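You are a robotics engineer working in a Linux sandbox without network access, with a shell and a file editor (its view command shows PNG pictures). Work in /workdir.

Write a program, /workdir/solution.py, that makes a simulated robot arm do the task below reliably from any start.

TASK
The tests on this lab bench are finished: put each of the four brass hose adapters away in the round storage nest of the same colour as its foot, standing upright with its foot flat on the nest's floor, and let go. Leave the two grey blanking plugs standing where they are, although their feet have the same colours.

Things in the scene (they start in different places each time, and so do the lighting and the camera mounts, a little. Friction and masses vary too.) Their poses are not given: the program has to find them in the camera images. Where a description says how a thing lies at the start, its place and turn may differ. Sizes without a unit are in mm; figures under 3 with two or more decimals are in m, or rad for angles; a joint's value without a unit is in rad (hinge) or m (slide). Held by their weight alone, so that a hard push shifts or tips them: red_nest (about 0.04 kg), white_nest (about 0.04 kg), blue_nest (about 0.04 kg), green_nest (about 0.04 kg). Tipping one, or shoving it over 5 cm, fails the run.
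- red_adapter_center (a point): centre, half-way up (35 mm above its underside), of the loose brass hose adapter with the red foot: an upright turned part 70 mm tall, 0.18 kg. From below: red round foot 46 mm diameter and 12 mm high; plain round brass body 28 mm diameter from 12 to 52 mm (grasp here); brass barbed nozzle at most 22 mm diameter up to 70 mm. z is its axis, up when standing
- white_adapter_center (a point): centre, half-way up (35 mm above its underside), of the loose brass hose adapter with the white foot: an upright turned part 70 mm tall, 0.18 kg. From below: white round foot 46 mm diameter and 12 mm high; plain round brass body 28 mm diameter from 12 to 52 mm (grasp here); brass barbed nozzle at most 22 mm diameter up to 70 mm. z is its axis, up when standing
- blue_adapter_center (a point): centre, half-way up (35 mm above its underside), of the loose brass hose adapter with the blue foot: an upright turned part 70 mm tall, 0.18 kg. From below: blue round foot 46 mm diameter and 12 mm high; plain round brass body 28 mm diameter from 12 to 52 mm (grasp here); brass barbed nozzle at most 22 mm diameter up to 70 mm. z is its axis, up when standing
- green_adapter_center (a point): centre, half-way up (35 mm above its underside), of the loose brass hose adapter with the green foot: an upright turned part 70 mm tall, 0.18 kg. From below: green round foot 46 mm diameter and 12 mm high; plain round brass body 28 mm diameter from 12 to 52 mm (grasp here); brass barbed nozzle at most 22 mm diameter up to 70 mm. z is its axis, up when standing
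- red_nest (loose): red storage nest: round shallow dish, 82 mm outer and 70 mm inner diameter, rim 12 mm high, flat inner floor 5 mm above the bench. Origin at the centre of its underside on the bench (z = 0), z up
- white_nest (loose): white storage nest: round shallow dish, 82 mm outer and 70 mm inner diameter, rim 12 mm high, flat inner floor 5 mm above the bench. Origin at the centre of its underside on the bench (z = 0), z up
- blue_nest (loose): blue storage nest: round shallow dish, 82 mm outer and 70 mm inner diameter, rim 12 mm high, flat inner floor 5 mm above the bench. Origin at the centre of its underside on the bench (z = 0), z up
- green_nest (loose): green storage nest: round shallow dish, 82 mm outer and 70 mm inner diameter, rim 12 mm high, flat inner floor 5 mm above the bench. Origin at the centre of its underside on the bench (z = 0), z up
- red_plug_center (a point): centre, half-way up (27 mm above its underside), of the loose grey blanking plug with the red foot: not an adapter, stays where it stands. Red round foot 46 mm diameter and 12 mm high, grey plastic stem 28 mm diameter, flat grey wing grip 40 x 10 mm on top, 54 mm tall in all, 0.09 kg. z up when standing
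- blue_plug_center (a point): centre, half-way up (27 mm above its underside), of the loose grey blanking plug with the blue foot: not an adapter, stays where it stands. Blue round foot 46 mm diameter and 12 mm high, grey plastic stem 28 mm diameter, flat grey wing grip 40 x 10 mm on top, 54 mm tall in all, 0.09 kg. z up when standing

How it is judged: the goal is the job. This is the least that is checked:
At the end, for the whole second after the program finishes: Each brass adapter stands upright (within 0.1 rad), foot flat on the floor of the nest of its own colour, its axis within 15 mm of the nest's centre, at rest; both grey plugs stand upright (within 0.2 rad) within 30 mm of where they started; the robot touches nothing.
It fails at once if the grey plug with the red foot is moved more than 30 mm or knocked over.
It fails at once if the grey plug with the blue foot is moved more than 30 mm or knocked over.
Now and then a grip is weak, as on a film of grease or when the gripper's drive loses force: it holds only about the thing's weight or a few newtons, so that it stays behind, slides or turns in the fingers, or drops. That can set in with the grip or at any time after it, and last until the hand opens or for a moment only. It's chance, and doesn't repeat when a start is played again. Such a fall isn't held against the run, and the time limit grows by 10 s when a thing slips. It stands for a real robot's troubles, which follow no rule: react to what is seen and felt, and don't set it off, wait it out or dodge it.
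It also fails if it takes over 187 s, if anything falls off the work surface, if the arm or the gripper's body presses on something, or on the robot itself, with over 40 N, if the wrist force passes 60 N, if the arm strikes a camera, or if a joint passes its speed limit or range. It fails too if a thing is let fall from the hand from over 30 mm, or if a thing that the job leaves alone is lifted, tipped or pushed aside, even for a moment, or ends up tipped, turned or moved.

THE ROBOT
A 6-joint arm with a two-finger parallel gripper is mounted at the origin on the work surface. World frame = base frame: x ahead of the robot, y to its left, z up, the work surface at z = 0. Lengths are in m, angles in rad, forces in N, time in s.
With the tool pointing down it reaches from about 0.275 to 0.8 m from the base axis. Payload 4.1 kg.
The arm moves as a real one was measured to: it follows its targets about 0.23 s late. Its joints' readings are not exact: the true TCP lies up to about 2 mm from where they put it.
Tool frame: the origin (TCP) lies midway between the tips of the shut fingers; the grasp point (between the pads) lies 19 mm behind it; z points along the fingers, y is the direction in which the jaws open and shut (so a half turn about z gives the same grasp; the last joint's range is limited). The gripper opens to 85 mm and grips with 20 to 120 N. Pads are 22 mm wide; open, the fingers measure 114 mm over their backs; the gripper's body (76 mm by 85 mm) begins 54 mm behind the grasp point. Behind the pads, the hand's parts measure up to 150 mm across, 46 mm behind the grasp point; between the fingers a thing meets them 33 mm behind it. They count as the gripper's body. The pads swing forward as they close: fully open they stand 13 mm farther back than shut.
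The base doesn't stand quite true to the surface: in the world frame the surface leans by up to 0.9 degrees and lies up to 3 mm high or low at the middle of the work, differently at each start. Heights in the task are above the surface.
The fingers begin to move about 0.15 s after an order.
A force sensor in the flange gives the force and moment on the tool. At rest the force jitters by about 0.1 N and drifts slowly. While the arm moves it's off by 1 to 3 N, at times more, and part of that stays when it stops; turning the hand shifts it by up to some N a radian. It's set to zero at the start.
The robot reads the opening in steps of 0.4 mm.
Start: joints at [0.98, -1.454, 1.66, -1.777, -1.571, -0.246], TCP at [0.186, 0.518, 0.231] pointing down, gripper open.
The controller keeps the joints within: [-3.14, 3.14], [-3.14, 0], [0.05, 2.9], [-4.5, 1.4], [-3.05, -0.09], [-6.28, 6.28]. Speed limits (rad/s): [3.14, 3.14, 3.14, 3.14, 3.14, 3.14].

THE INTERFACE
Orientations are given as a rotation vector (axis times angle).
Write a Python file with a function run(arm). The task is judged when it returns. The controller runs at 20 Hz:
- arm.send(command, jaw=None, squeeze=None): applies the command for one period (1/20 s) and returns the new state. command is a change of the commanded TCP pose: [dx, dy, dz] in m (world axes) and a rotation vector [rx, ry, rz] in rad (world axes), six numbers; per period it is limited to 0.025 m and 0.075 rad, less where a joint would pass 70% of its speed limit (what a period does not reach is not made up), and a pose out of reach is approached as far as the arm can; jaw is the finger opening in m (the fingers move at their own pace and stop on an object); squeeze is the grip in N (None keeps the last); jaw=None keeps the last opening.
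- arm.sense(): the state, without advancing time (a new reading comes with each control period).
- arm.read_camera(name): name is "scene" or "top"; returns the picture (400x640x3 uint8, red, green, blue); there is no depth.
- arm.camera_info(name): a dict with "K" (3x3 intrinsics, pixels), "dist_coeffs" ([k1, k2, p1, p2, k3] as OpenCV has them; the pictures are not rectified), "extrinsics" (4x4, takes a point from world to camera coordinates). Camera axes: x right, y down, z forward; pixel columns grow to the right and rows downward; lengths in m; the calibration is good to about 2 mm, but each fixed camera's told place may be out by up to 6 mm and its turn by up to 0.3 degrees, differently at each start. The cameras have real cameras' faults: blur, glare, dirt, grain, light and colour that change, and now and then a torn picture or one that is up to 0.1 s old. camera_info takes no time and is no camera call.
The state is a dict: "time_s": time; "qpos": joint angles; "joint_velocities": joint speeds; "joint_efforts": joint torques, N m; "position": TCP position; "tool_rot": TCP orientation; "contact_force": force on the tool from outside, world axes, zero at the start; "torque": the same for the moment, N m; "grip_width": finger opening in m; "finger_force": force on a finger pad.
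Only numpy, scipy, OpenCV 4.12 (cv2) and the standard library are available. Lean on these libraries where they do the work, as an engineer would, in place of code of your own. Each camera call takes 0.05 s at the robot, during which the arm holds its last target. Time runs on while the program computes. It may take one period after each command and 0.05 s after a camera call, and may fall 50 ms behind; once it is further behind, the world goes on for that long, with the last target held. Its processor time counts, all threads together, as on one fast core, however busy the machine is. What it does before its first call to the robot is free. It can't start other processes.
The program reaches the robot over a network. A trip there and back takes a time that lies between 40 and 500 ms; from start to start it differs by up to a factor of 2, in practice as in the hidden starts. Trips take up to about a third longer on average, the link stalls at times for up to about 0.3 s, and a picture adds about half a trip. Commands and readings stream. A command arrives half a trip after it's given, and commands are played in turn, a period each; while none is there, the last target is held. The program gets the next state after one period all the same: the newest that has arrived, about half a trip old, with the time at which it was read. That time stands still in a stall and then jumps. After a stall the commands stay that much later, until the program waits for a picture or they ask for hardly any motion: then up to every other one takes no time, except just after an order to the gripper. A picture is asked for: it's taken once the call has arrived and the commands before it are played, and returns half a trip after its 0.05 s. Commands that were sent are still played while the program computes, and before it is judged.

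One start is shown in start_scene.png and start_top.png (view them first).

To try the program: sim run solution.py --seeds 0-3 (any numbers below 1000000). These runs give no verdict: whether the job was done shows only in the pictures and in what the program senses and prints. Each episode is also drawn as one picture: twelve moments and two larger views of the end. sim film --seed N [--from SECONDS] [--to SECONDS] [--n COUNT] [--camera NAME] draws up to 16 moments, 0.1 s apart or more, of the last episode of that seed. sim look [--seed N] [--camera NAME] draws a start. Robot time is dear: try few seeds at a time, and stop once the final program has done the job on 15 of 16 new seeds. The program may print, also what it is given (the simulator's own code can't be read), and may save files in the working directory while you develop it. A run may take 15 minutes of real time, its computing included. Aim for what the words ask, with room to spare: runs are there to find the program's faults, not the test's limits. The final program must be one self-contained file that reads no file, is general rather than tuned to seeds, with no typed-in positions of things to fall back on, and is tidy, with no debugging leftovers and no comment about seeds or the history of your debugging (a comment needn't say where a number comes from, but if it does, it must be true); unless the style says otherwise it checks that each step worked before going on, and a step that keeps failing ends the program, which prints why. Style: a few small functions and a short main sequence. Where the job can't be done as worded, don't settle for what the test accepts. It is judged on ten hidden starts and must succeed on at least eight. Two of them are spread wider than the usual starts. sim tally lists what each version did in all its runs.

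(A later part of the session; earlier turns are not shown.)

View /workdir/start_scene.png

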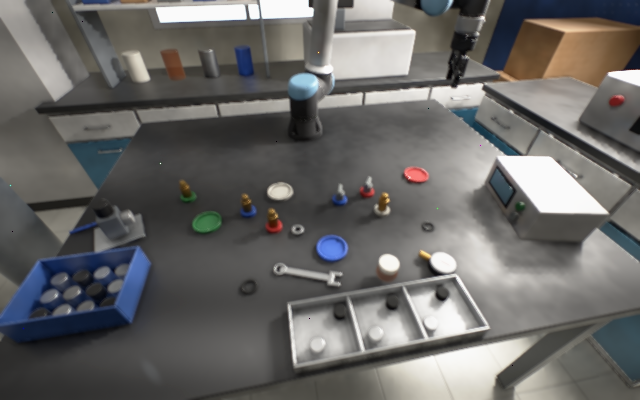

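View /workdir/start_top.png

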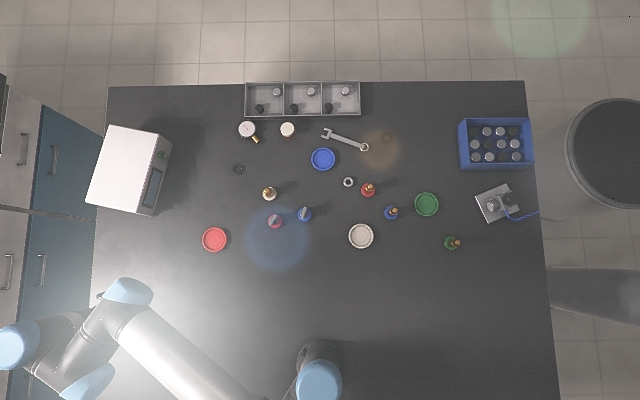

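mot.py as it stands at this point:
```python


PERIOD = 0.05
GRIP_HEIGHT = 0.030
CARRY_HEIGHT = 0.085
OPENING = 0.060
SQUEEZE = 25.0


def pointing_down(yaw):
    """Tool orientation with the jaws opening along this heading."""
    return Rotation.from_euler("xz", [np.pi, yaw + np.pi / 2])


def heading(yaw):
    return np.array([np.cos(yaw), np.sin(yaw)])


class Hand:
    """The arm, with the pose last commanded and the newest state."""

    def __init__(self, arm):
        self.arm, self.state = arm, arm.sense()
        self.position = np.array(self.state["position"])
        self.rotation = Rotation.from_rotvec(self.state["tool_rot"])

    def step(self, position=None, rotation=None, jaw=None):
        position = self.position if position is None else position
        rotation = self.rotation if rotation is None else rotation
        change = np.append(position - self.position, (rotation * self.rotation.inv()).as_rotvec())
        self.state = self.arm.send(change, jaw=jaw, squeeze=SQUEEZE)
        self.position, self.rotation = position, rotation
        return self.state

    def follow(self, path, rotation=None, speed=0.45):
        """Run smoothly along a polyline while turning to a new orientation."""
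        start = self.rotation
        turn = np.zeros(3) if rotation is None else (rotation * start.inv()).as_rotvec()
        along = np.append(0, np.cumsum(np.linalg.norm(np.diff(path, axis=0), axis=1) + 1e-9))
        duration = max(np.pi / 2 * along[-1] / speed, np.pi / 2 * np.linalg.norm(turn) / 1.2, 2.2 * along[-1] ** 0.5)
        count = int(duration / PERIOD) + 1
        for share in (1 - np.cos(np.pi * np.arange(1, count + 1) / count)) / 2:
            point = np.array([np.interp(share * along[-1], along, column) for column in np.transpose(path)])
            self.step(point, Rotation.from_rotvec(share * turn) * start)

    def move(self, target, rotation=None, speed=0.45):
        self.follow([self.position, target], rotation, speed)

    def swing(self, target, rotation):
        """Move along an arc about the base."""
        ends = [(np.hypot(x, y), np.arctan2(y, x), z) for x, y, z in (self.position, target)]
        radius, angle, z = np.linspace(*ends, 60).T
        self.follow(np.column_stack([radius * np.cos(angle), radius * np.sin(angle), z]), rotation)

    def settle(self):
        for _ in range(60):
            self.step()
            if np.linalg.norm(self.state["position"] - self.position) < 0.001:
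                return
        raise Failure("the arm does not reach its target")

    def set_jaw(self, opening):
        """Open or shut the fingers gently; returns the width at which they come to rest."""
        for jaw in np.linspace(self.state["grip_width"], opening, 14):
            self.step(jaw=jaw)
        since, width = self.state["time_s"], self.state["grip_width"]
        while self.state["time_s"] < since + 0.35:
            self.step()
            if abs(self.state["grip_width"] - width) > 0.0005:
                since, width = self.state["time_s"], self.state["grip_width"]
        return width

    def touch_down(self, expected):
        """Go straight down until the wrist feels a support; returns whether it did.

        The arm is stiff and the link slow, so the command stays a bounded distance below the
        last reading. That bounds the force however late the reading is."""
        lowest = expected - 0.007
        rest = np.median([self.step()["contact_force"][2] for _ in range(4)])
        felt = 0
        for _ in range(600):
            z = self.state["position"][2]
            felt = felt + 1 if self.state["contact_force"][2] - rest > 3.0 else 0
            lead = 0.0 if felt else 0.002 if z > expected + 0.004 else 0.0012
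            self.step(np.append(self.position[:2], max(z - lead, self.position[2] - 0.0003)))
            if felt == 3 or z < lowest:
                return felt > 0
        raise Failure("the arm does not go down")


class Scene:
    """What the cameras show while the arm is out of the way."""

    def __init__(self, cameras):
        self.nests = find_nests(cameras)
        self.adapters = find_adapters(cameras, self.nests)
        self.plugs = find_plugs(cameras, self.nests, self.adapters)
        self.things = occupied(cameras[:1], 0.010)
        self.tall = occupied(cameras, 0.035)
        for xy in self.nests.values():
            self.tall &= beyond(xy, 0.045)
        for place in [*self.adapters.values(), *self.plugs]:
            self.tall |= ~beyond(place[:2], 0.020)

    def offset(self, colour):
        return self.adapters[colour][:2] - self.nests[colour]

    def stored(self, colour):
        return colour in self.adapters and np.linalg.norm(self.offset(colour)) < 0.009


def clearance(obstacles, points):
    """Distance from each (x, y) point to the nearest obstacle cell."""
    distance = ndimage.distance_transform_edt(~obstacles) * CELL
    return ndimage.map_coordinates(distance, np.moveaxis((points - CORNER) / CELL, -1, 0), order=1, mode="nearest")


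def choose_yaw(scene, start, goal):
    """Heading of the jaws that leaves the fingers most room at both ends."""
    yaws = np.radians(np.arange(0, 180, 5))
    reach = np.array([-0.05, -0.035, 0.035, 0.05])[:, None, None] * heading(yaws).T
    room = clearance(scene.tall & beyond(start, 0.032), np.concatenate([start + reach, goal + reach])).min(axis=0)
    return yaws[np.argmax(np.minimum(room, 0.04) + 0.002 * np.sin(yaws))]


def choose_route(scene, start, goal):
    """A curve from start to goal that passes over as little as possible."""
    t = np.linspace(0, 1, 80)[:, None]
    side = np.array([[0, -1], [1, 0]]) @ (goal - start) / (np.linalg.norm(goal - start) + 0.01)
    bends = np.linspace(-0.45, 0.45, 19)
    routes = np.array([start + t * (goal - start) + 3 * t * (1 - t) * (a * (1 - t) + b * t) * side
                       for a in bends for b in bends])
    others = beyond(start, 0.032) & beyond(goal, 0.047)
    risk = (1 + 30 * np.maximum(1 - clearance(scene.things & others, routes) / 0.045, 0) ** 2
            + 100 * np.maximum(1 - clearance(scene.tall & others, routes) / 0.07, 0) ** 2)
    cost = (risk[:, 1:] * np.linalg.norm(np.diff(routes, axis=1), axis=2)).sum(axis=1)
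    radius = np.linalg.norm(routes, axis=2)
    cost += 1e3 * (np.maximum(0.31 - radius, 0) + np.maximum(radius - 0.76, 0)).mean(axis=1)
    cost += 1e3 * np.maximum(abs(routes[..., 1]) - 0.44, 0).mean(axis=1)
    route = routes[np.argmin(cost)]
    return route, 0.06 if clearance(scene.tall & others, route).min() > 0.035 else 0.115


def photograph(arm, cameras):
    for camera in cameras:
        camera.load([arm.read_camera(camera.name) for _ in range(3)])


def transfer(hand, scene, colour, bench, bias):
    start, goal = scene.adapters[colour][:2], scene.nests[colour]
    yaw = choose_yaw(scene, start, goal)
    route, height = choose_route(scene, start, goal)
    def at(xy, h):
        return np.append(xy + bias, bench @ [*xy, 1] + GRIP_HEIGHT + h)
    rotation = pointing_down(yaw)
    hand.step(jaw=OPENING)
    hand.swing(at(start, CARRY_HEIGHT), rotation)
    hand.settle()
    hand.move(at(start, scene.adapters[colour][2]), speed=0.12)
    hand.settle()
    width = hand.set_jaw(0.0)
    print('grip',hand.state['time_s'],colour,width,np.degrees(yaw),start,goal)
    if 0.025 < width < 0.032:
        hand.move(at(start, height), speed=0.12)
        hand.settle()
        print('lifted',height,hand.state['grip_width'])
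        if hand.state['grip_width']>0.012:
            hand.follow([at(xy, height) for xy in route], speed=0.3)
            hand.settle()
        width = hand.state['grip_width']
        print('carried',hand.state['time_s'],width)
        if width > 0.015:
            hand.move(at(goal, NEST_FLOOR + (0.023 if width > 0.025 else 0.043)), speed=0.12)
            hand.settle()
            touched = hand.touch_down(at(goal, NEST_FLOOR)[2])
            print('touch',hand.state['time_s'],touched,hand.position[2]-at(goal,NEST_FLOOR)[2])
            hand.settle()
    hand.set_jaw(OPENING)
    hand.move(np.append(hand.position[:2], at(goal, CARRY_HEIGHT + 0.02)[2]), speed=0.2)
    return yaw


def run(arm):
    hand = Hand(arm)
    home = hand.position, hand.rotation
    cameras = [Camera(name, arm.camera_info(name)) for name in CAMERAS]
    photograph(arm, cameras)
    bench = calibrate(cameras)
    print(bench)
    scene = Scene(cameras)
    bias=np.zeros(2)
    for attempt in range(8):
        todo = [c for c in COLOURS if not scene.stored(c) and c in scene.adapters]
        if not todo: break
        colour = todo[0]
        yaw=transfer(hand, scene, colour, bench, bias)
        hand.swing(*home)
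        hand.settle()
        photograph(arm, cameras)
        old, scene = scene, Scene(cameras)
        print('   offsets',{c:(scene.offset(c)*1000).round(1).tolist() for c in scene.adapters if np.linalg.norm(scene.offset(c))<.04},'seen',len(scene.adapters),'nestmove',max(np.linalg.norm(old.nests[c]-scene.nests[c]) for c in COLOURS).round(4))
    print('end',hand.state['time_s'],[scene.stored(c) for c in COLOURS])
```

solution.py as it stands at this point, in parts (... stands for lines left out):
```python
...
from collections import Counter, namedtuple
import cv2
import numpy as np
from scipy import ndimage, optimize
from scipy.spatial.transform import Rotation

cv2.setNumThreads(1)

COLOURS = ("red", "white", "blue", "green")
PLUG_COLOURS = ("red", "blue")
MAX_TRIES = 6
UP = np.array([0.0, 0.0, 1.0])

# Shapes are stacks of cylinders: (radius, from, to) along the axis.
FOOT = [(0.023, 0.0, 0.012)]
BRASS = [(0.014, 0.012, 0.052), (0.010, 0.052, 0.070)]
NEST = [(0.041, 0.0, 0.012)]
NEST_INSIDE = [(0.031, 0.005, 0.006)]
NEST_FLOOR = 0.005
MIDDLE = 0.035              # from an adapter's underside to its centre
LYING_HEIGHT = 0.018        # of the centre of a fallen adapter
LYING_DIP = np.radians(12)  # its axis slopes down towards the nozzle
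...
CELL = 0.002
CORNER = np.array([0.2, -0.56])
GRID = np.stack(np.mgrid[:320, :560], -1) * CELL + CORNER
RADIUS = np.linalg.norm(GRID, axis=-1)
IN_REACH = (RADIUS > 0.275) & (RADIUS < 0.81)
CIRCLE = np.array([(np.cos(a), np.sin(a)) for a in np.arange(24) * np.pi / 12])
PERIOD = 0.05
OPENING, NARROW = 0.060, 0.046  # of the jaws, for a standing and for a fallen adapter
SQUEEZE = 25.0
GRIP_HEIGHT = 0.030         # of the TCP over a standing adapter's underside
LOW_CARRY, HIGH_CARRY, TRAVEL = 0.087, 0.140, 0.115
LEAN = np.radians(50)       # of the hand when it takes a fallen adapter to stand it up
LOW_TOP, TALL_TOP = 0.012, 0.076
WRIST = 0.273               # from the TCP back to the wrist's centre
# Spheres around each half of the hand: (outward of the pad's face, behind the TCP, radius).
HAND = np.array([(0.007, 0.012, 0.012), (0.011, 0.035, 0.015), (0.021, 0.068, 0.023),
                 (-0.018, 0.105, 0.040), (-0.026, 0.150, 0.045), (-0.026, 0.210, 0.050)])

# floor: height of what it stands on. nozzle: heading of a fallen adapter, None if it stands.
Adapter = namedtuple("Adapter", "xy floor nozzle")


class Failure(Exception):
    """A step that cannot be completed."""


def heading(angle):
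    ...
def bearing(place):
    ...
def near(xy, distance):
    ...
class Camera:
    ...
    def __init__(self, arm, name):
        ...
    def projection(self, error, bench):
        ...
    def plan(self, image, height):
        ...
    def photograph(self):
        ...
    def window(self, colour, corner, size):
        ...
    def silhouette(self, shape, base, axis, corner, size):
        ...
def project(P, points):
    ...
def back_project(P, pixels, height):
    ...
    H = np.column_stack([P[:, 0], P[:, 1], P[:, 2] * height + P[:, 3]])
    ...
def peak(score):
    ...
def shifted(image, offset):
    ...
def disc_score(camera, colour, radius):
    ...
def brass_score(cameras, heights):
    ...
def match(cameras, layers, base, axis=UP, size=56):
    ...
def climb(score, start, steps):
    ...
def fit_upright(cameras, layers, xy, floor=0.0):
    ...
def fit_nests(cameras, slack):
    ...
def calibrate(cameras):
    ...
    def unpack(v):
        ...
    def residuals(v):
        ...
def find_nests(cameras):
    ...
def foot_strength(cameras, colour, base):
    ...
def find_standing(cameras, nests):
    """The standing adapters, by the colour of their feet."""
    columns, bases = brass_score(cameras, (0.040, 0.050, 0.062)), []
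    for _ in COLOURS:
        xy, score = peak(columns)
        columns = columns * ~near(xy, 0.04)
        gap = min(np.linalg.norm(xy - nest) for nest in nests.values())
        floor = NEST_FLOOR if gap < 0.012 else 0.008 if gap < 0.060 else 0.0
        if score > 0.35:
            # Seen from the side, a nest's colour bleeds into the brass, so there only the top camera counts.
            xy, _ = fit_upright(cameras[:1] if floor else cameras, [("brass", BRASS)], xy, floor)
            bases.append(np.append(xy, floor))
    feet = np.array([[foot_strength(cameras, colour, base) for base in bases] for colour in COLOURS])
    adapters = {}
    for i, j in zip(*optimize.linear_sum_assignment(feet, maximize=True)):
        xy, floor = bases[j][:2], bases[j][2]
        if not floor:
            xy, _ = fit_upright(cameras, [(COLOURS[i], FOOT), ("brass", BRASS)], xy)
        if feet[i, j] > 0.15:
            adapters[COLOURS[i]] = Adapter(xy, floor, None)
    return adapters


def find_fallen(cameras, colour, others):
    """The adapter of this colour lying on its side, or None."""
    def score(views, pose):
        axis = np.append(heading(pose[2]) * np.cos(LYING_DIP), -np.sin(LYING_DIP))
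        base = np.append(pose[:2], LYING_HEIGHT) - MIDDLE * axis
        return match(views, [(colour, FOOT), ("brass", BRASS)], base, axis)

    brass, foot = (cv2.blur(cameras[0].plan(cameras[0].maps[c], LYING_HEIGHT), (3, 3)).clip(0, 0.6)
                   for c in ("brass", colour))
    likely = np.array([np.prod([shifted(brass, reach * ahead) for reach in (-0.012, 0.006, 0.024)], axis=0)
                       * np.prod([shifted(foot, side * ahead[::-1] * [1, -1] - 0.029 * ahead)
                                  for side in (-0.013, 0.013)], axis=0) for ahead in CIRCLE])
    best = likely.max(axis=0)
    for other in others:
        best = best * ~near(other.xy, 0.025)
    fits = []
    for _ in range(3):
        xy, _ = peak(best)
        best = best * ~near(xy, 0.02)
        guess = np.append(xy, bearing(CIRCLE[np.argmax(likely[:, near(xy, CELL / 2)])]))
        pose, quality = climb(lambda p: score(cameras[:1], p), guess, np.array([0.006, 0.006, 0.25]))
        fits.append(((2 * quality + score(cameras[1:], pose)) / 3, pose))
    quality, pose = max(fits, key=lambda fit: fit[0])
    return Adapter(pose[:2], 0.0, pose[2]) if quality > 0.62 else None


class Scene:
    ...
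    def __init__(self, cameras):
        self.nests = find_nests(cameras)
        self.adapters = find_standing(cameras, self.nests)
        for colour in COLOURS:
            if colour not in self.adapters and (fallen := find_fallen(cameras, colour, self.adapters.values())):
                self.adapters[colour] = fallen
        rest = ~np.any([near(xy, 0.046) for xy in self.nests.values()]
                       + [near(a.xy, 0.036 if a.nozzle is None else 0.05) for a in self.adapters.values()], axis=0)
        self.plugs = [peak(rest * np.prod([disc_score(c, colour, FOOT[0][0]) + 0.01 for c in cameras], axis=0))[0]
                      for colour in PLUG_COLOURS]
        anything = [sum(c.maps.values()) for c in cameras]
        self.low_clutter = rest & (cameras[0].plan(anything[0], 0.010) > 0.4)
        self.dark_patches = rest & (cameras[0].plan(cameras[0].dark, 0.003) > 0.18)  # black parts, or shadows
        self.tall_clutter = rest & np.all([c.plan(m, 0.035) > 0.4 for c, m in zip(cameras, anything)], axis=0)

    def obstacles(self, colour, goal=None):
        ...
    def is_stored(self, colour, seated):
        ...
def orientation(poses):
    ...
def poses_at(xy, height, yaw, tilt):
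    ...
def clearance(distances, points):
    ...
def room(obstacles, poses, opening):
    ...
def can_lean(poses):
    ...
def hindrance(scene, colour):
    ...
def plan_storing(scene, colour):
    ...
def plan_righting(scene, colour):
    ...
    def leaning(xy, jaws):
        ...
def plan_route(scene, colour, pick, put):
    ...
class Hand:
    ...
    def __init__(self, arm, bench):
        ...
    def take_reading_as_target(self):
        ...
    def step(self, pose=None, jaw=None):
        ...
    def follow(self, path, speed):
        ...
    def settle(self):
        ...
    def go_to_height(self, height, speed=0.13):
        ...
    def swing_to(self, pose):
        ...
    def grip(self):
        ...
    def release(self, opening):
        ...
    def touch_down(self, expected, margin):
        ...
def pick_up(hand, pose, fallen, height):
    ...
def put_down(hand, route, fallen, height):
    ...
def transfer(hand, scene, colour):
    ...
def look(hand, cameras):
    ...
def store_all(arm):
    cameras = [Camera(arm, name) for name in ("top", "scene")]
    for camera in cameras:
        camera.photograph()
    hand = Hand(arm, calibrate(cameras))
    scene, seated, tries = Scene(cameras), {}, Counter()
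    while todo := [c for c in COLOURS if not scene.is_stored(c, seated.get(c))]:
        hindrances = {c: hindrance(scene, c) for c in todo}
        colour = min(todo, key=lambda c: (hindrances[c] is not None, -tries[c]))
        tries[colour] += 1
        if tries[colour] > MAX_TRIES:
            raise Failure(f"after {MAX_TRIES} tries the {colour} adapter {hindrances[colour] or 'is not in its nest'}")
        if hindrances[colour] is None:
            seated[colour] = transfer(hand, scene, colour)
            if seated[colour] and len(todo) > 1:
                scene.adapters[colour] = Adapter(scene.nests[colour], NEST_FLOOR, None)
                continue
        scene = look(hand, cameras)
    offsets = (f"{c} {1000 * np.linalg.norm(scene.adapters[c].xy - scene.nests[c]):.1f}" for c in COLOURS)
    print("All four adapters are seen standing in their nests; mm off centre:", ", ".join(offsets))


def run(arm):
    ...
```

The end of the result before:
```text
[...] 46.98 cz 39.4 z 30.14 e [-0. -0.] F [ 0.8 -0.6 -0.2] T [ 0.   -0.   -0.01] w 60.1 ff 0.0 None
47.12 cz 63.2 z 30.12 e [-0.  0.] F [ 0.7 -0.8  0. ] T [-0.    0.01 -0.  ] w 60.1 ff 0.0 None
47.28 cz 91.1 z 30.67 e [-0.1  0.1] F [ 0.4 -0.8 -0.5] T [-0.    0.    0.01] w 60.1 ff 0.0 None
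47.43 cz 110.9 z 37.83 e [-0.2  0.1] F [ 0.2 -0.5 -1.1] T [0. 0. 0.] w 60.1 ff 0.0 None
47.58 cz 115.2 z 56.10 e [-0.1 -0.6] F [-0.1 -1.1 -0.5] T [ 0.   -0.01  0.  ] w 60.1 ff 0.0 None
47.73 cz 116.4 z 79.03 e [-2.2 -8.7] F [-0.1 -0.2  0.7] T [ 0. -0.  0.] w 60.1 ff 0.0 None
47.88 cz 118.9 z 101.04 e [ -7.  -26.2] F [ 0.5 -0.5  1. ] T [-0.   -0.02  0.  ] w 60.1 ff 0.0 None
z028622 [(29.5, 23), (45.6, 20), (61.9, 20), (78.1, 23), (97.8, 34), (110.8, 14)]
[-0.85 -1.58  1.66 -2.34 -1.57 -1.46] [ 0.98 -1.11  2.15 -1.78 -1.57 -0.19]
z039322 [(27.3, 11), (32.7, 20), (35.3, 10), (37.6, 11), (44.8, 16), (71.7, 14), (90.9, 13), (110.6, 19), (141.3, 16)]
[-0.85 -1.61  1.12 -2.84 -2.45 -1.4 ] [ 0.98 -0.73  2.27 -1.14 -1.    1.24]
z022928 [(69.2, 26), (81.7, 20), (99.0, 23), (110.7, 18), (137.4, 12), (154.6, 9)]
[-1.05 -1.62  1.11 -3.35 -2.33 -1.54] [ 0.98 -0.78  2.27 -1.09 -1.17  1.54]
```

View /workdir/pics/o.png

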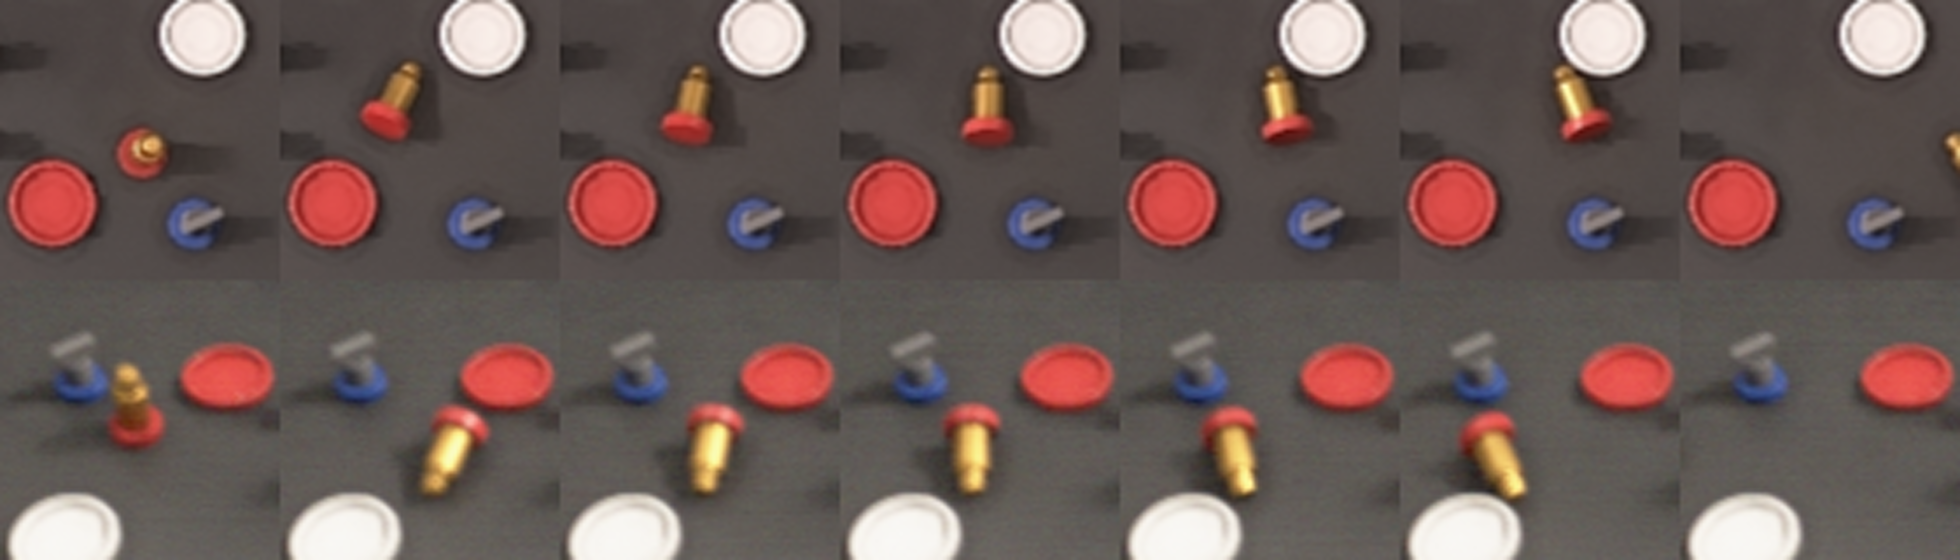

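```bash
cd /workdir; cat > t8.py <<'E'
import solution as S
from solution import *
import pickle,sys,inspect
src=inspect.getsource(find_fallen).replace("return Adapter(pose[:2], 0.0, pose[2]) if quality > 0.62 else None","return quality,pose")
exec(src)
class A:
    def __init__(s,L): s.L=L;s.i=0
    def camera_info(s,n): return s.L['info'][n]
    def read_camera(s,n): s.i+=1; return s.L['pics'][s.i-1][2]
for f in sys.argv[1:]:
    L=pickle.load(open(f,'rb'));a=A(L)
    cams=[Camera(a,n) for n in('top','scene')];r=[]
    while a.i+6<=len(L['pics']):
        for c in cams:c.photograph()
        if a.i==6: calibrate(cams)
        if f[5]=='r' and 6<a.i<len(L['pics']): continue
        N=find_nests(cams);st=find_standing(cams,N)
        for k in COLOURS:
            q,p=find_fallen(cams,k,[v for c,v in st.items() if c!=k])
            if k in st:
                b=np.append(st[k].xy,st[k].floor)
                print(f,a.i,k,'S' if not b[2] else 'N','%.2f %.2f %.2f'%(q,match(cams,[(k,FOOT),('brass',BRASS)],b),match(cams,[('brass',BRASS)],b)))
            else: print(f,a.i,k,'L','%.2f'%q)
E
export OMP_NUM_THREADS=1; ls logs/*.pkl | xargs -n 3 -P 4 python3 t8.py > t8.txt; for k in S N; do echo $k; grep " $k " t8.txt | sort -k5 -r | head -14; echo; grep " $k " t8.txt | sort -k6 | head -8; echo; grep " $k " t8.txt | sort -k7 | head -8; done; grep ' L ' t8.txt | sort -k5 | head -5; wc -l t8.txt
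```

```text
S
logs/z028622.pkl 42 red S 0.96 0.26 0.34
logs/z028622.pkl 18 red S 0.93 0.35 0.71
logs/z028622.pkl 24 red S 0.93 0.35 0.69
logs/z028622.pkl 30 red S 0.93 0.32 0.62
logs/z028622.pkl 12 red S 0.90 0.33 0.64
logs/x010408.pkl 24 white S 0.71 0.92 0.95
logs/x010408.pkl 18 white S 0.71 0.92 0.94
logs/z028622.pkl 42 white S 0.68 0.90 0.92
logs/y010408.pkl 24 white S 0.65 0.92 0.94
logs/y028010.pkl 18 white S 0.65 0.92 0.93
logs/x028010.pkl 48 white S 0.64 0.93 0.94
logs/y028010.pkl 12 white S 0.64 0.92 0.93
logs/y035903.pkl 12 white S 0.63 0.89 0.92
logs/x028010.pkl 42 white S 0.62 0.92 0.94

logs/z028622.pkl 42 red S 0.96 0.26 0.34
logs/z028622.pkl 30 red S 0.93 0.32 0.62
logs/z028622.pkl 12 red S 0.90 0.33 0.64
logs/z028622.pkl 24 red S 0.93 0.35 0.69
logs/z028622.pkl 18 red S 0.93 0.35 0.71
logs/y010408.pkl 12 blue S 0.44 0.76 0.70
logs/x010408.pkl 6 blue S 0.44 0.77 0.72
logs/y010408.pkl 6 blue S 0.44 0.77 0.72

logs/z028622.pkl 42 red S 0.96 0.26 0.34
logs/z028622.pkl 30 red S 0.93 0.32 0.62
logs/z028622.pkl 12 red S 0.90 0.33 0.64
logs/r019446.pkl 6 blue S 0.52 0.79 0.69
logs/z028622.pkl 24 red S 0.93 0.35 0.69
logs/y010408.pkl 12 blue S 0.44 0.76 0.70
logs/r037580.pkl 6 blue S 0.43 0.79 0.71
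logs/z028622.pkl 18 red S 0.93 0.35 0.71
N
logs/y035903.pkl 24 white N 0.61 0.54 0.96
logs/y010408.pkl 36 red N 0.60 0.49 0.95
logs/r003942.pkl 30 red N 0.60 0.47 0.94
logs/r018115.pkl 30 white N 0.60 0.47 0.93
logs/r019446.pkl 30 white N 0.60 0.45 0.91
logs/y028010.pkl 30 white N 0.59 0.58 0.96
logs/r007790.pkl 30 red N 0.59 0.45 0.93
logs/y028010.pkl 30 red N 0.58 0.56 0.92
logs/r015423.pkl 30 red N 0.58 0.45 0.95
logs/z039322.pkl 24 white N 0.58 0.44 0.92
logs/z039322.pkl 30 white N 0.58 0.44 0.91
logs/r003668.pkl 30 red N 0.57 0.55 0.92
logs/r044830.pkl 42 white N 0.57 0.52 0.96
logs/r025511.pkl 30 white N 0.57 0.49 0.95

logs/r037580.pkl 30 blue N 0.29 0.19 0.64
logs/r014322.pkl 30 blue N 0.43 0.26 0.71
logs/r003668.pkl 30 blue N 0.32 0.27 0.68
logs/r015423.pkl 30 blue N 0.38 0.27 0.71
logs/y010408.pkl 36 blue N 0.42 0.27 0.72
logs/r025511.pkl 30 blue N 0.45 0.27 0.74
logs/r019446.pkl 30 blue N 0.37 0.28 0.68
logs/r048788.pkl 30 blue N 0.40 0.29 0.71

logs/r037580.pkl 30 blue N 0.29 0.19 0.64
logs/z039322.pkl 30 blue N 0.41 0.33 0.67
logs/r003668.pkl 30 blue N 0.32 0.27 0.68
logs/r019446.pkl 30 blue N 0.37 0.28 0.68
logs/y028010.pkl 30 blue N 0.44 0.32 0.68
logs/z039322.pkl 24 blue N 0.39 0.33 0.68
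logs/r003942.pkl 30 blue N 0.44 0.37 0.69
logs/r007790.pkl 30 blue N 0.40 0.32 0.71
logs/x010408.pkl 12 blue L 0.83
logs/x010408.pkl 18 blue L 0.83
logs/x028010.pkl 18 blue L 0.83
logs/x028010.pkl 24 blue L 0.83
logs/x028010.pkl 30 blue L 0.83
292 t8.txt
```

```bash
cd /workdir; python3 - <<'E'
s=open('solution.py').read()
def R(a,b):
    global s
    assert s.count(a)==1,(s.count(a),a); s=s.replace(a,b)
R('''None if it stands.
Adapter = namedtuple("Adapter", "xy floor nozzle")''','''None if it stands.
# quality: how well this reading matches the pictures, up to 1.
Adapter = namedtuple("Adapter", "xy floor nozzle quality")''')
R('''        if not floor:
            xy, _ = fit_upright(cameras, [(COLOURS[i], FOOT), ("brass", BRASS)], xy)
        if feet[i, j] > 0.15:
            adapters[COLOURS[i]] = Adapter(xy, floor, None)
''','''        if floor:
            quality = match(cameras, [("brass", BRASS)], bases[j])
        else:
            xy, quality = fit_upright(cameras, [(COLOURS[i], FOOT), ("brass", BRASS)], xy)
        if feet[i, j] > 0.15 and quality > 0.5:
            adapters[COLOURS[i]] = Adapter(xy, floor, None, quality)
''')
R('''    return Adapter(pose[:2], 0.0, pose[2]) if quality > 0.62 else None
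''','''    return Adapter(pose[:2], 0.0, pose[2], quality) if quality > 0.65 else None


def find_adapters(cameras, nests):
    """The adapters by colour. A fallen one can pass for a standing one, so the better reading wins."""
    adapters = find_standing(cameras, nests)
    for colour in COLOURS:
        quality = adapters[colour].quality if colour in adapters else 0.0
        if quality < 0.85:
            fallen = find_fallen(cameras, colour, [a for c, a in adapters.items() if c != colour])
            if fallen and fallen.quality > quality:
                adapters[colour] = fallen
    return adapters
''')
a=s.index("        self.adapters = find_standing");b=s.index("        rest = ~np.any")
s=s[:a]+"        self.adapters = find_adapters(cameras, self.nests)\n"+s[b:]
R("Adapter(scene.nests[colour], NEST_FLOOR, None)","Adapter(scene.nests[colour], NEST_FLOOR, None, 1.0)")
R("MAX_TRIES = 6","MAX_TRIES = 7")
open('solution.py','w').write(s)
E
cat > t9.py <<'E'
from solution import *
import pickle,sys
class A:
    def __init__(s,L): s.L=L;s.i=0
    def camera_info(s,n): return s.L['info'][n]
    def read_camera(s,n): s.i+=1; return s.L['pics'][s.i-1][2]
for f in sys.argv[1:]:
    L=pickle.load(open(f,'rb'))
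    if 'img' in L: L['pics']=[(c,0,L['img'][c][i%2]) for c in('top','scene') for i in range(3)]
    a=A(L);cams=[Camera(a,n) for n in('top','scene')];r=[]
    while a.i+6<=len(L['pics']):
        for c in cams:c.photograph()
        if a.i==6: calibrate(cams)
        sc=Scene(cams)
        r.append(''.join('?' if c not in sc.adapters else 'L' if sc.adapters[c].nozzle is not None else 'N' if sc.adapters[c].floor==NEST_FLOOR else 'R' if sc.adapters[c].floor else 'S' for c in COLOURS))
        if a.i==6:
            g=[]
            for c in COLOURS:
                p,q=plan_storing(sc,c);g.append(room(sc.obstacles(c),np.array([p,q]),OPENING).min())
            r.append('gap%.0f'%(min(g)*1e3))
    print(f,*r)
E
export OMP_NUM_THREADS=1; ls logs/*.pkl data/*.pkl | xargs -n 3 -P 4 python3 t9.py | sort
```

```text
data/000.pkl SSSS gap23
data/001.pkl SSSS gap23
data/002.pkl SSSS gap23
data/003.pkl SSSS gap23
data/004.pkl SSSS gap23
data/g000096.pkl SSSS gap23
data/g003447.pkl SSSS gap23
data/g007322.pkl SSSS gap22
data/g007392.pkl SSSS gap23
data/g007583.pkl SSSS gap23
data/g008212.pkl SSSS gap23
data/g010972.pkl SSSS gap19
data/g011969.pkl SSSS gap23
data/g017204.pkl SSSS gap23
data/g020889.pkl SSSS gap23
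data/g020934.pkl SSSS gap23
data/g022928.pkl SSSS gap23
data/g028622.pkl SSSS gap23
data/g032345.pkl SSSS gap23
data/g039322.pkl SSSS gap21
logs/r003668.pkl SSSS gap23 NSSS NNSS NNNS NNNN
logs/r003942.pkl SSSS gap23 NSSS NNSS NNNS NNNN
logs/r007790.pkl SSSS gap23 NSSS NNSS NNNS NNNN
logs/r014322.pkl SSSS gap23 NSSS NNSS NNNS NNNN
logs/r015423.pkl SSSS gap23 NSSS NNSS NNNS NNNN
logs/r018115.pkl SSSS gap23 NSSS NNSS NNNS NNNN
logs/r019446.pkl SSSS gap23 NSSS NNSS NNNS NNNN
logs/r025511.pkl SSSS gap23 NSSS NNSS NNNS NNNN
logs/r035811.pkl SSSS gap23 NSSS NSSS NNSS NNNS
logs/r037580.pkl SSSS gap23 NSSS NNSS NNNS NNNN
logs/r044830.pkl SSSS gap23 SSSS NSSS NNSS NNNS NNNS NNNN
logs/r048788.pkl SSSS gap23 NSSS NNSS NNNS NNNN
logs/x010408.pkl SSSS gap21 SSLS SSLL LSLL LLLL
logs/x028010.pkl SSSS gap23 SSSS SSLS SSLS SSLL SSLL SSLL SSLL
logs/y010408.pkl SSSS gap21 SSSS LSSS LSSS SSSS NNNN
logs/y011058.pkl SSSS gap23 SSSS LSSS
logs/y028010.pkl SSSS gap23 LSSS LSSS SSSS NNNN
logs/y035903.pkl SSSS gap23 LSSS SSSS NNNN
logs/z022928.pkl SSSS gap23 SSSS SSSS LSSS LSSS SSSS
logs/z028622.pkl SSSS gap23 LSSS LSSS LSSS LSSS LSSS LSSS
logs/z039322.pkl SSSS gap21 LSSS SSSS NNNS NNNN
```

```bash
cd /workdir; sim run solution.py --seeds 100-107
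```

```text
seed 100: ran (108.7 s, 3.45 s of it while the program computed)
  peaks (forces smoothed over 0.04 s; joint_speed as a share of its limit): {'wrist_N': 18.73, 'joint_speed': 0.33}
  printed:
    29 s: red adapter set down
    50 s: white adapter set down
    77 s: blue adapter set down
    99 s: green adapter set down
    All four adapters are seen standing in their nests; mm off centre: red 2.3, white 2.5, blue 3.1, green 2.6
seed 101: ran (101.05 s, 4.85 s of it while the program computed)
  peaks (forces smoothed over 0.04 s; joint_speed as a share of its limit): {'wrist_N': 16.77, 'joint_speed': 0.26}
  printed:
    26 s: red adapter set down
    47 s: white adapter set down
    69 s: blue adapter set down
    92 s: green adapter set down
    All four adapters are seen standing in their nests; mm off centre: red 1.9, white 1.2, blue 4.1, green 0.5
seed 102: ran (100.21 s, 3.33 s of it while the program computed)
  peaks (forces smoothed over 0.04 s; joint_speed as a share of its limit): {'wrist_N': 15.76, 'joint_speed': 0.5}
  printed:
    27 s: red adapter set down
    48 s: white adapter set down
    72 s: blue adapter set down
    92 s: green adapter set down
    All four adapters are seen standing in their nests; mm off centre: red 1.7, white 2.6, blue 1.8, green 1.6
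seed 103: ran (99.1 s, 3.85 s of it while the program computed)
  peaks (forces smoothed over 0.04 s; joint_speed as a share of its limit): {'wrist_N': 17.12, 'joint_speed': 0.5}
  printed:
    30 s: red adapter set down
    52 s: white adapter set down
    71 s: blue adapter set down
    91 s: green adapter set down
    All four adapters are seen standing in their nests; mm off centre: red 0.6, white 3.5, blue 0.7, green 0.4
seed 104: ran (108.01 s, 4.27 s of it while the program computed)
  peaks (forces smoothed over 0.04 s; joint_speed as a share of its limit): {'wrist_N': 16.46, 'joint_speed': 0.43}
  printed:
    25 s: red adapter set down
    44 s: white adapter set down
    61 s: blue adapter set down
    69 s: green adapter not lifted
    100 s: green adapter set down
    All four adapters are seen standing in their nests; mm off centre: red 0.4, white 1.9, blue 1.6, green 1.8
seed 105: ran (94.33 s, 2.52 s of it while the program computed)
  peaks (forces smoothed over 0.04 s; joint_speed as a share of its limit): {'wrist_N': 15.88, 'joint_speed': 0.39}
  printed:
    24 s: red adapter set down
    45 s: white adapter set down
    63 s: blue adapter set down
    87 s: green adapter set down
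    All four adapters are seen standing in their nests; mm off centre: red 2.9, white 3.3, blue 1.3, green 4.4
seed 106: ran (93.84 s, 3.18 s of it while the program computed)
  peaks (forces smoothed over 0.04 s; joint_speed as a share of its limit): {'wrist_N': 14.72, 'joint_speed': 0.51}
  printed:
    27 s: red adapter set down
    46 s: white adapter set down
    63 s: blue adapter set down
    85 s: green adapter set down
    All four adapters are seen standing in their nests; mm off centre: red 1.8, white 2.7, blue 2.9, green 3.3
seed 107: ran (97.46 s, 3.5 s of it while the program computed)
  peaks (forces smoothed over 0.04 s; joint_speed as a share of its limit): {'wrist_N': 15.66, 'joint_speed': 0.41}
  printed:
    25 s: red adapter set down
    45 s: white adapter set down
    70 s: blue adapter set down
    88 s: green adapter set down
    All four adapters are seen standing in their nests; mm off centre: red 3.8, white 3.6, blue 0.7, green 4.2
seed 100 drawn, picture: /workdir/pics/film_60_100.png
seed 101 drawn, picture: /workdir/pics/film_60_101.png
seed 102 drawn, picture: /workdir/pics/film_60_102.png
seed 103 drawn, picture: /workdir/pics/film_60_103.png
seed 104 drawn, picture: /workdir/pics/film_60_104.png
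seed 105 drawn, picture: /workdir/pics/film_60_105.png
seed 106 drawn, picture: /workdir/pics/film_60_106.png
seed 107 drawn, picture: /workdir/pics/film_60_107.png
8 run
```

```bash
cd /workdir; sim run solution.py --seeds 108-115; sim tally | tail -3; python3 - <<'E'
import cv2,glob,numpy as np
for j,rg in enumerate((range(100,108),range(108,116))):
    ims=[]
    for s in rg:
        im=cv2.imread(glob.glob('/workdir/pics/film_*_%d.png'%s)[-1])
        t=cv2.resize(np.hstack([im[790:1000,140:470],im[820:1030,710:1090]]),None,fx=1.4,fy=1.4,interpolation=cv2.INTER_CUBIC)
        cv2.putText(t,str(s),(5,20),0,.7,(0,255,255),2);ims.append(t)
    cv2.imwrite('/workdir/pics/end%d.png'%j,np.vstack([np.hstack(ims[i:i+2]) for i in range(0,8,2)]))
E
```

View /workdir/pics/end0.png

View /workdir/pics/end1.png

```text
seed 108: ran (107.54 s, 3.12 s of it while the program computed)
  peaks (forces smoothed over 0.04 s; joint_speed as a share of its limit): {'wrist_N': 15.15, 'joint_speed': 0.44}
  printed:
    29 s: red adapter set down
    59 s: white adapter set down
    78 s: blue adapter set down
    98 s: green adapter set down
    All four adapters are seen standing in their nests; mm off centre: red 3.8, white 1.5, blue 3.2, green 3.1
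seed 109: ran (124.0 s, 5.38 s of it while the program computed)
  peaks (forces smoothed over 0.04 s; joint_speed as a share of its limit): {'wrist_N': 14.78, 'joint_speed': 0.39}
  printed:
    28 s: red adapter set down
    36 s: white adapter not lifted
    71 s: white adapter set down
    94 s: blue adapter set down
    114 s: green adapter set down
    All four adapters are seen standing in their nests; mm off centre: red 4.5, white 2.1, blue 1.0, green 2.2
seed 110: ran (100.89 s, 4.88 s of it while the program computed)
  peaks (forces smoothed over 0.04 s; joint_speed as a share of its limit): {'wrist_N': 15.32, 'joint_speed': 0.48}
  printed:
    27 s: red adapter set down
    54 s: white adapter set down
    74 s: blue adapter set down
    92 s: green adapter set down
    All four adapters are seen standing in their nests; mm off centre: red 3.1, white 5.2, blue 0.1, green 0.9
seed 111: ran (93.12 s, 2.98 s of it while the program computed)
  peaks (forces smoothed over 0.04 s; joint_speed as a share of its limit): {'wrist_N': 14.14, 'joint_speed': 0.46}
  printed:
    24 s: red adapter set down
    41 s: white adapter set down
    63 s: blue adapter set down
    85 s: green adapter set down
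    All four adapters are seen standing in their nests; mm off centre: red 2.4, white 2.2, blue 1.7, green 3.7
seed 112: ran (111.72 s, 4.22 s of it while the program computed)
  peaks (forces smoothed over 0.04 s; joint_speed as a share of its limit): {'wrist_N': 15.58, 'joint_speed': 0.48}
  printed:
    13 s: red adapter not lifted
    44 s: red adapter set down
    66 s: white adapter set down
    86 s: blue adapter set down
    104 s: green adapter set down
    All four adapters are seen standing in their nests; mm off centre: red 3.9, white 3.1, blue 1.2, green 1.1
seed 113: ran (93.34 s, 2.51 s of it while the program computed)
  peaks (forces smoothed over 0.04 s; joint_speed as a share of its limit): {'wrist_N': 17.91, 'joint_speed': 0.37}
  printed:
    26 s: red adapter set down
    44 s: white adapter set down
    66 s: blue adapter set down
    86 s: green adapter set down
    All four adapters are seen standing in their nests; mm off centre: red 2.2, white 1.2, blue 2.5, green 1.2
seed 114: ran (87.84 s, 2.74 s of it while the program computed)
  peaks (forces smoothed over 0.04 s; joint_speed as a share of its limit): {'wrist_N': 18.01, 'joint_speed': 0.5}
  printed:
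    26 s: red adapter set down
    47 s: white adapter set down
    64 s: blue adapter set down
    80 s: green adapter set down
    All four adapters are seen standing in their nests; mm off centre: red 3.3, white 1.2, blue 1.8, green 0.8
seed 115: ran (99.81 s, 2.86 s of it while the program computed)
  peaks (forces smoothed over 0.04 s; joint_speed as a share of its limit): {'wrist_N': 15.58, 'joint_speed': 0.5}
  printed:
    30 s: red adapter set down
    49 s: white adapter set down
    69 s: blue adapter set down
    92 s: green adapter set down
    All four adapters are seen standing in their nests; mm off centre: red 3.9, white 1.6, blue 2.7, green 2.8
seed 108 drawn, picture: /workdir/pics/film_68_108.png
seed 109 drawn, picture: /workdir/pics/film_68_109.png
seed 110 drawn, picture: /workdir/pics/film_68_110.png
seed 111 drawn, picture: /workdir/pics/film_68_111.png
seed 112 drawn, picture: /workdir/pics/film_68_112.png
seed 113 drawn, picture: /workdir/pics/film_68_113.png
seed 114 drawn, picture: /workdir/pics/film_68_114.png
seed 115 drawn, picture: /workdir/pics/film_68_115.png
8 run
version 7, exp.py: 4 runs, on seeds 12-15; peak wrist force 48 N, highest fall 86 mm, largest shift of a thing to be left alone 0 mm
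version 8, exp.py: 3 runs, on seeds 19-21; peak wrist force 33 N, highest fall 41 mm, largest shift of a thing to be left alone 0 mm
version 9, solution.py as it stands: 16 runs, on seeds 100-115; peak wrist force 19 N, highest fall 0 mm, largest shift of a thing to be left alone 0 mm
```

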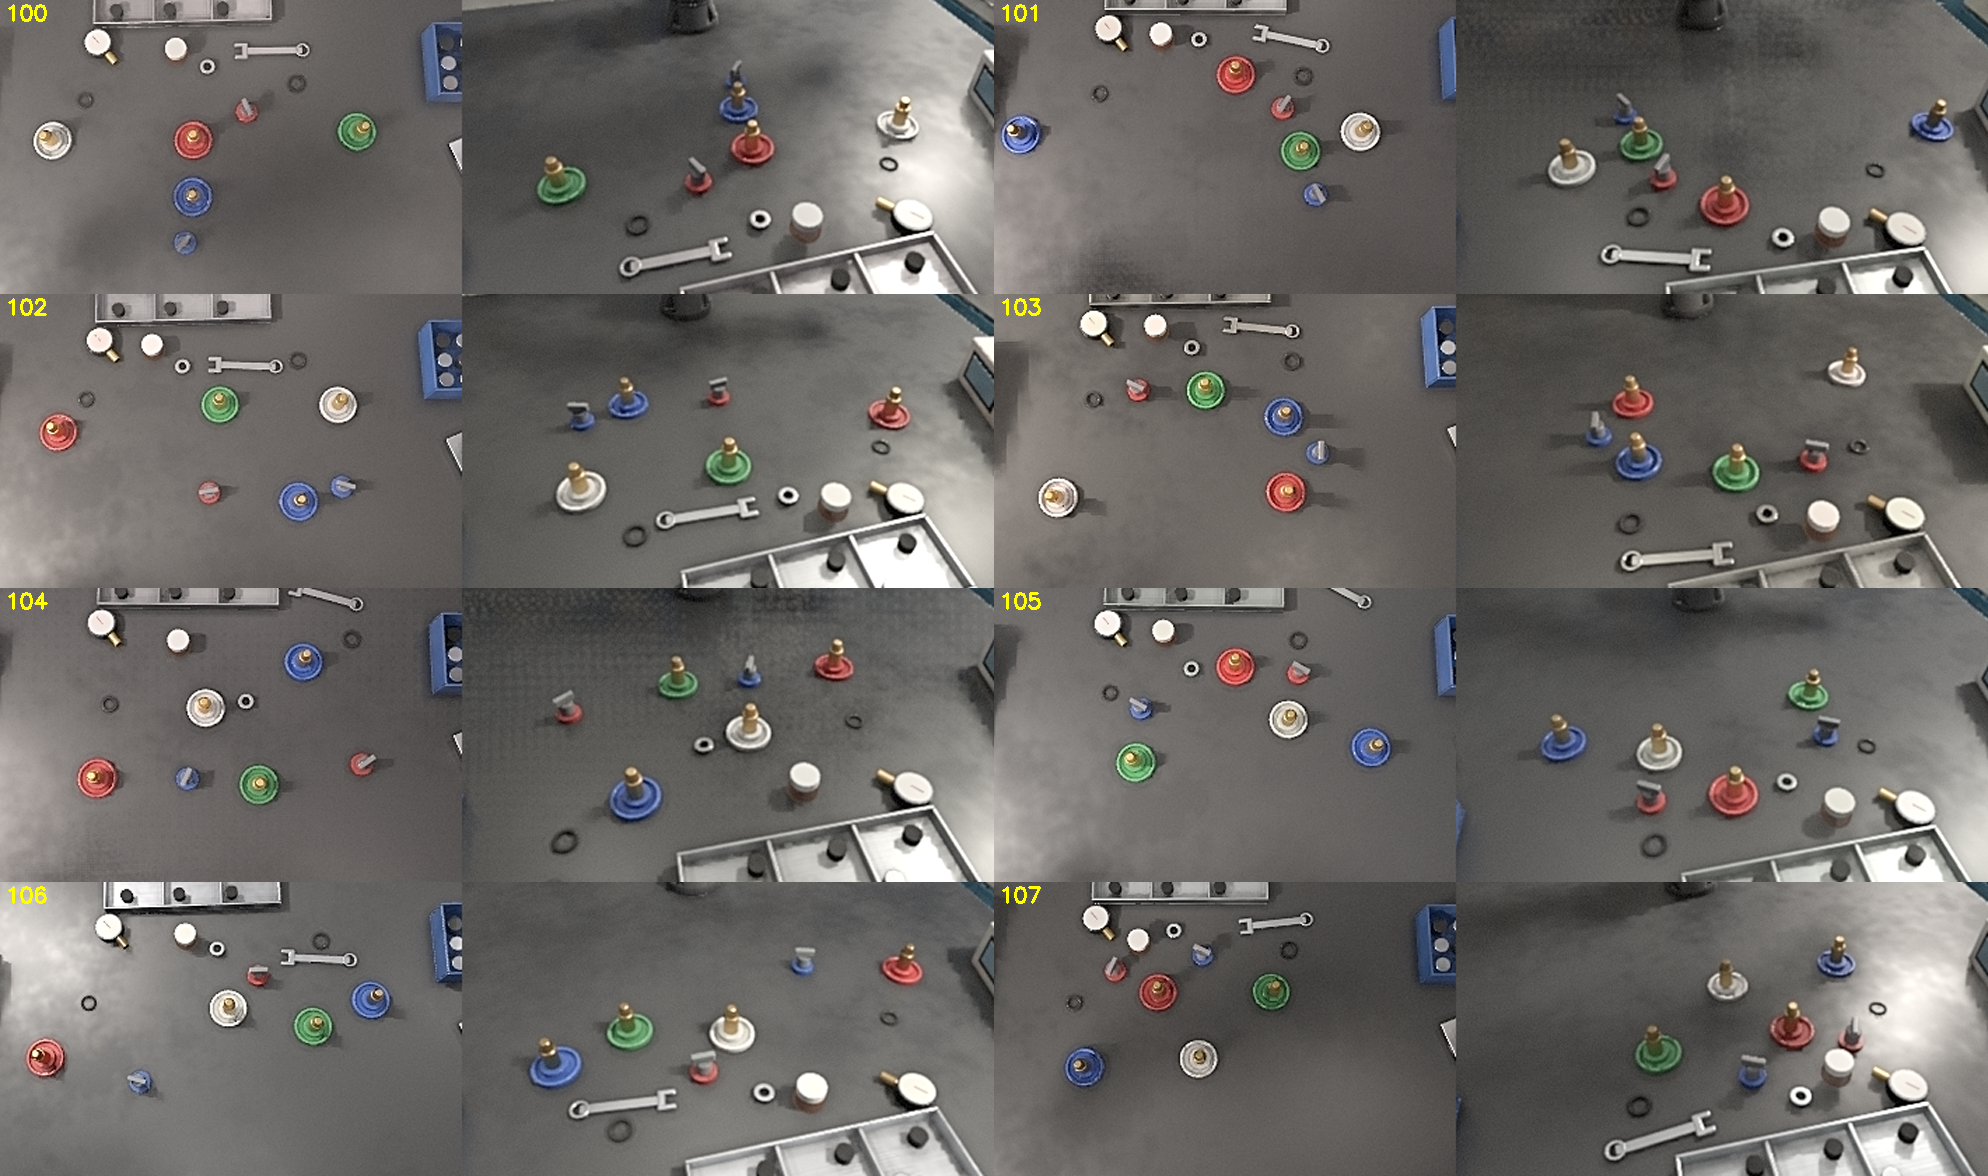

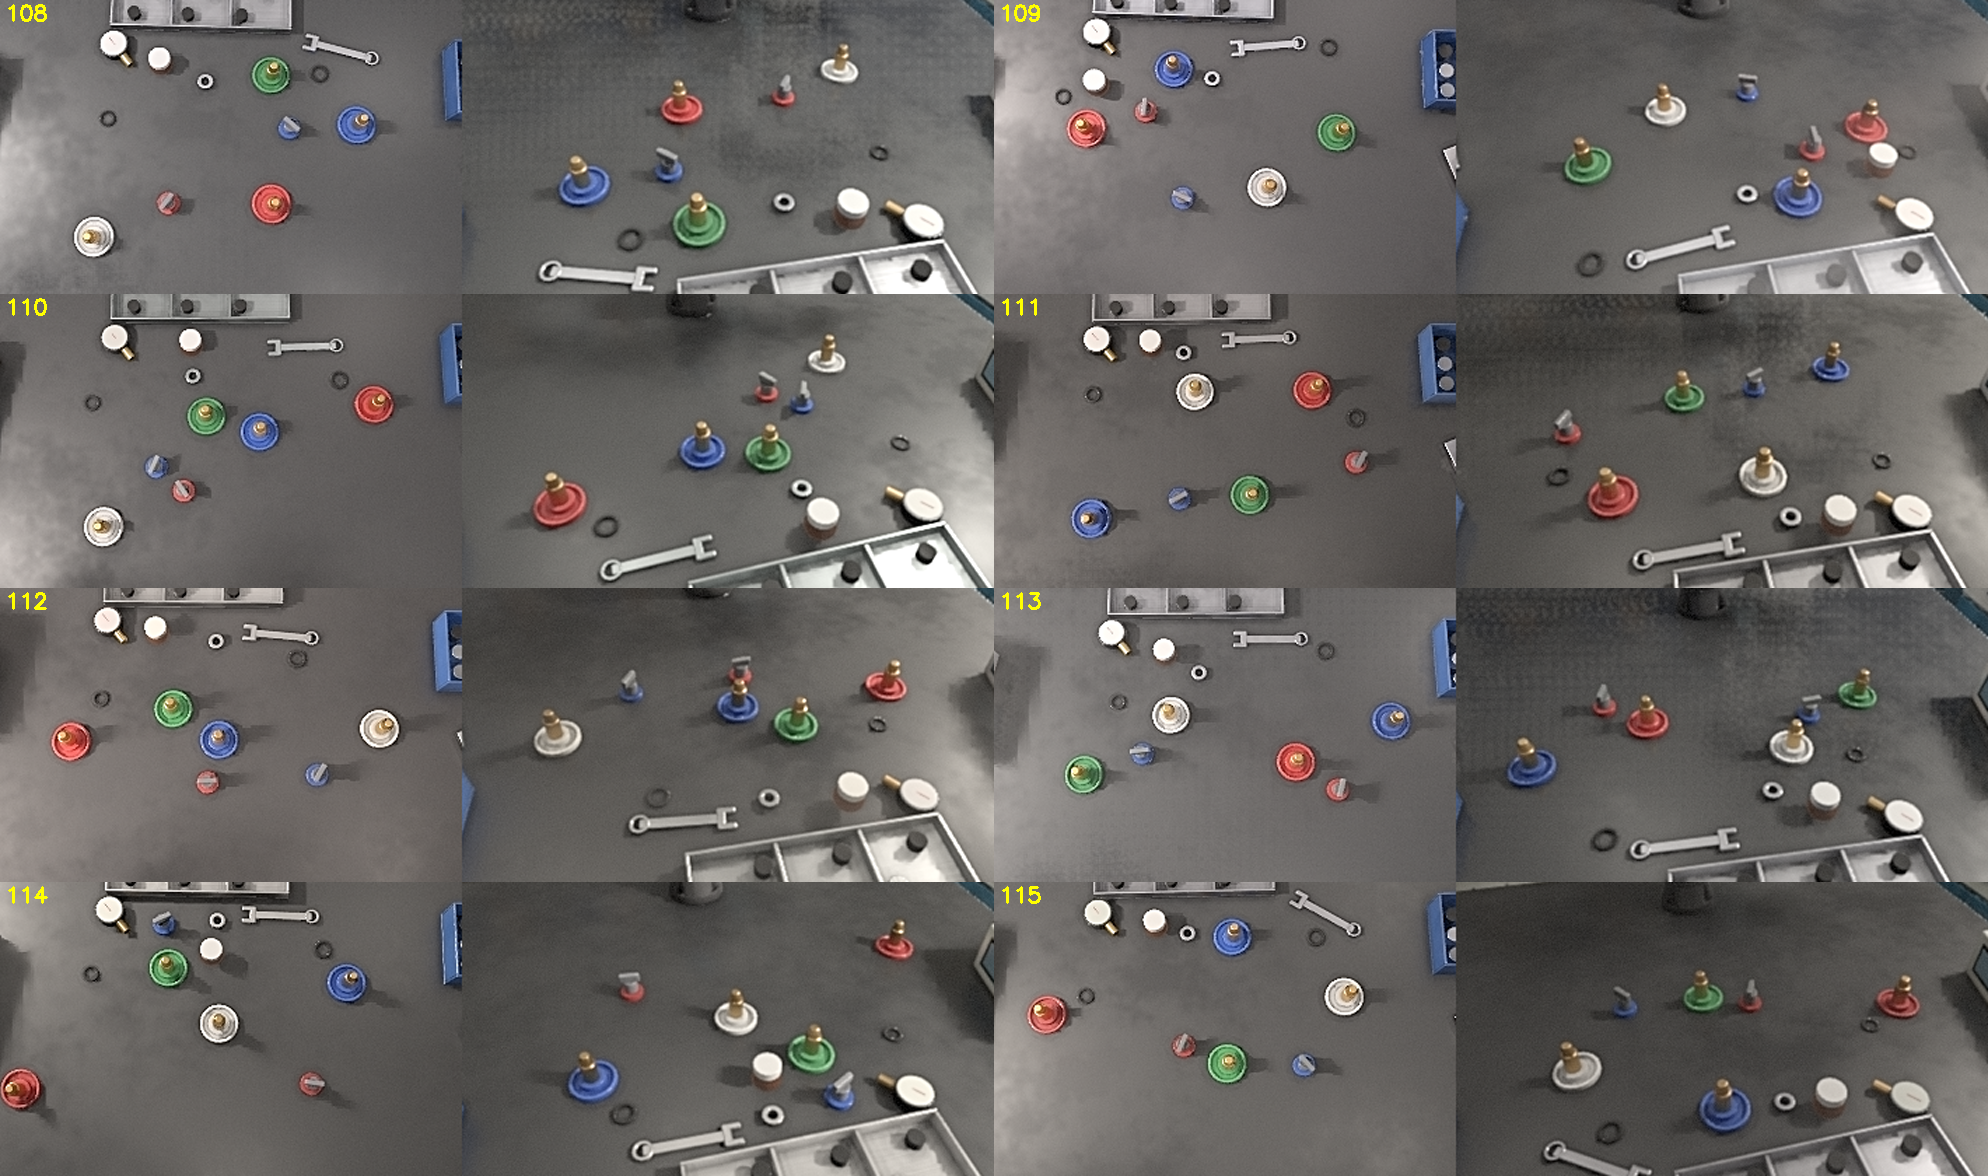

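```bash
cd /workdir; grep -nE "print|open\(|seed|DEBUG|^import|^from" solution.py; wc -l solution.py; sed -n '/^def store_all/,$p' solution.py
```

```text
6:from collections import Counter, namedtuple
8:import cv2
9:import numpy as np
10:from scipy import ndimage, optimize
11:from scipy.spatial.transform import Rotation
597:    print(f"{hand.state['time_s']:.0f} s: {'fallen ' * fallen}{colour} adapter {outcome}")
628:    print("All four adapters are seen standing in their nests; mm off centre:", ", ".join(offsets))
635:        print(f"Stopped: {failure}.")
635 solution.py
def store_all(arm):
    cameras = [Camera(arm, name) for name in ("top", "scene")]
    for camera in cameras:
        camera.photograph()
    hand = Hand(arm, calibrate(cameras))
    scene, seated, tries = Scene(cameras), {}, Counter()
    while todo := [c for c in COLOURS if not scene.is_stored(c, seated.get(c))]:
        hindrances = {c: hindrance(scene, c) for c in todo}
        colour = min(todo, key=lambda c: (hindrances[c] is not None, -tries[c]))
        tries[colour] += 1
        if tries[colour] > MAX_TRIES:
            raise Failure(f"after {MAX_TRIES} tries the {colour} adapter {hindrances[colour] or 'is not in its nest'}")
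        if hindrances[colour] is None:
            seated[colour] = transfer(hand, scene, colour)
            if seated[colour] and len(todo) > 1:
                scene.adapters[colour] = Adapter(scene.nests[colour], NEST_FLOOR, None, 1.0)
                continue
        scene = look(hand, cameras)
    offsets = (f"{c} {1000 * np.linalg.norm(scene.adapters[c].xy - scene.nests[c]):.1f}" for c in COLOURS)
    print("All four adapters are seen standing in their nests; mm off centre:", ", ".join(offsets))


def run(arm):
    try:
        store_all(arm)
    except Failure as failure:
        print(f"Stopped: {failure}.")
```

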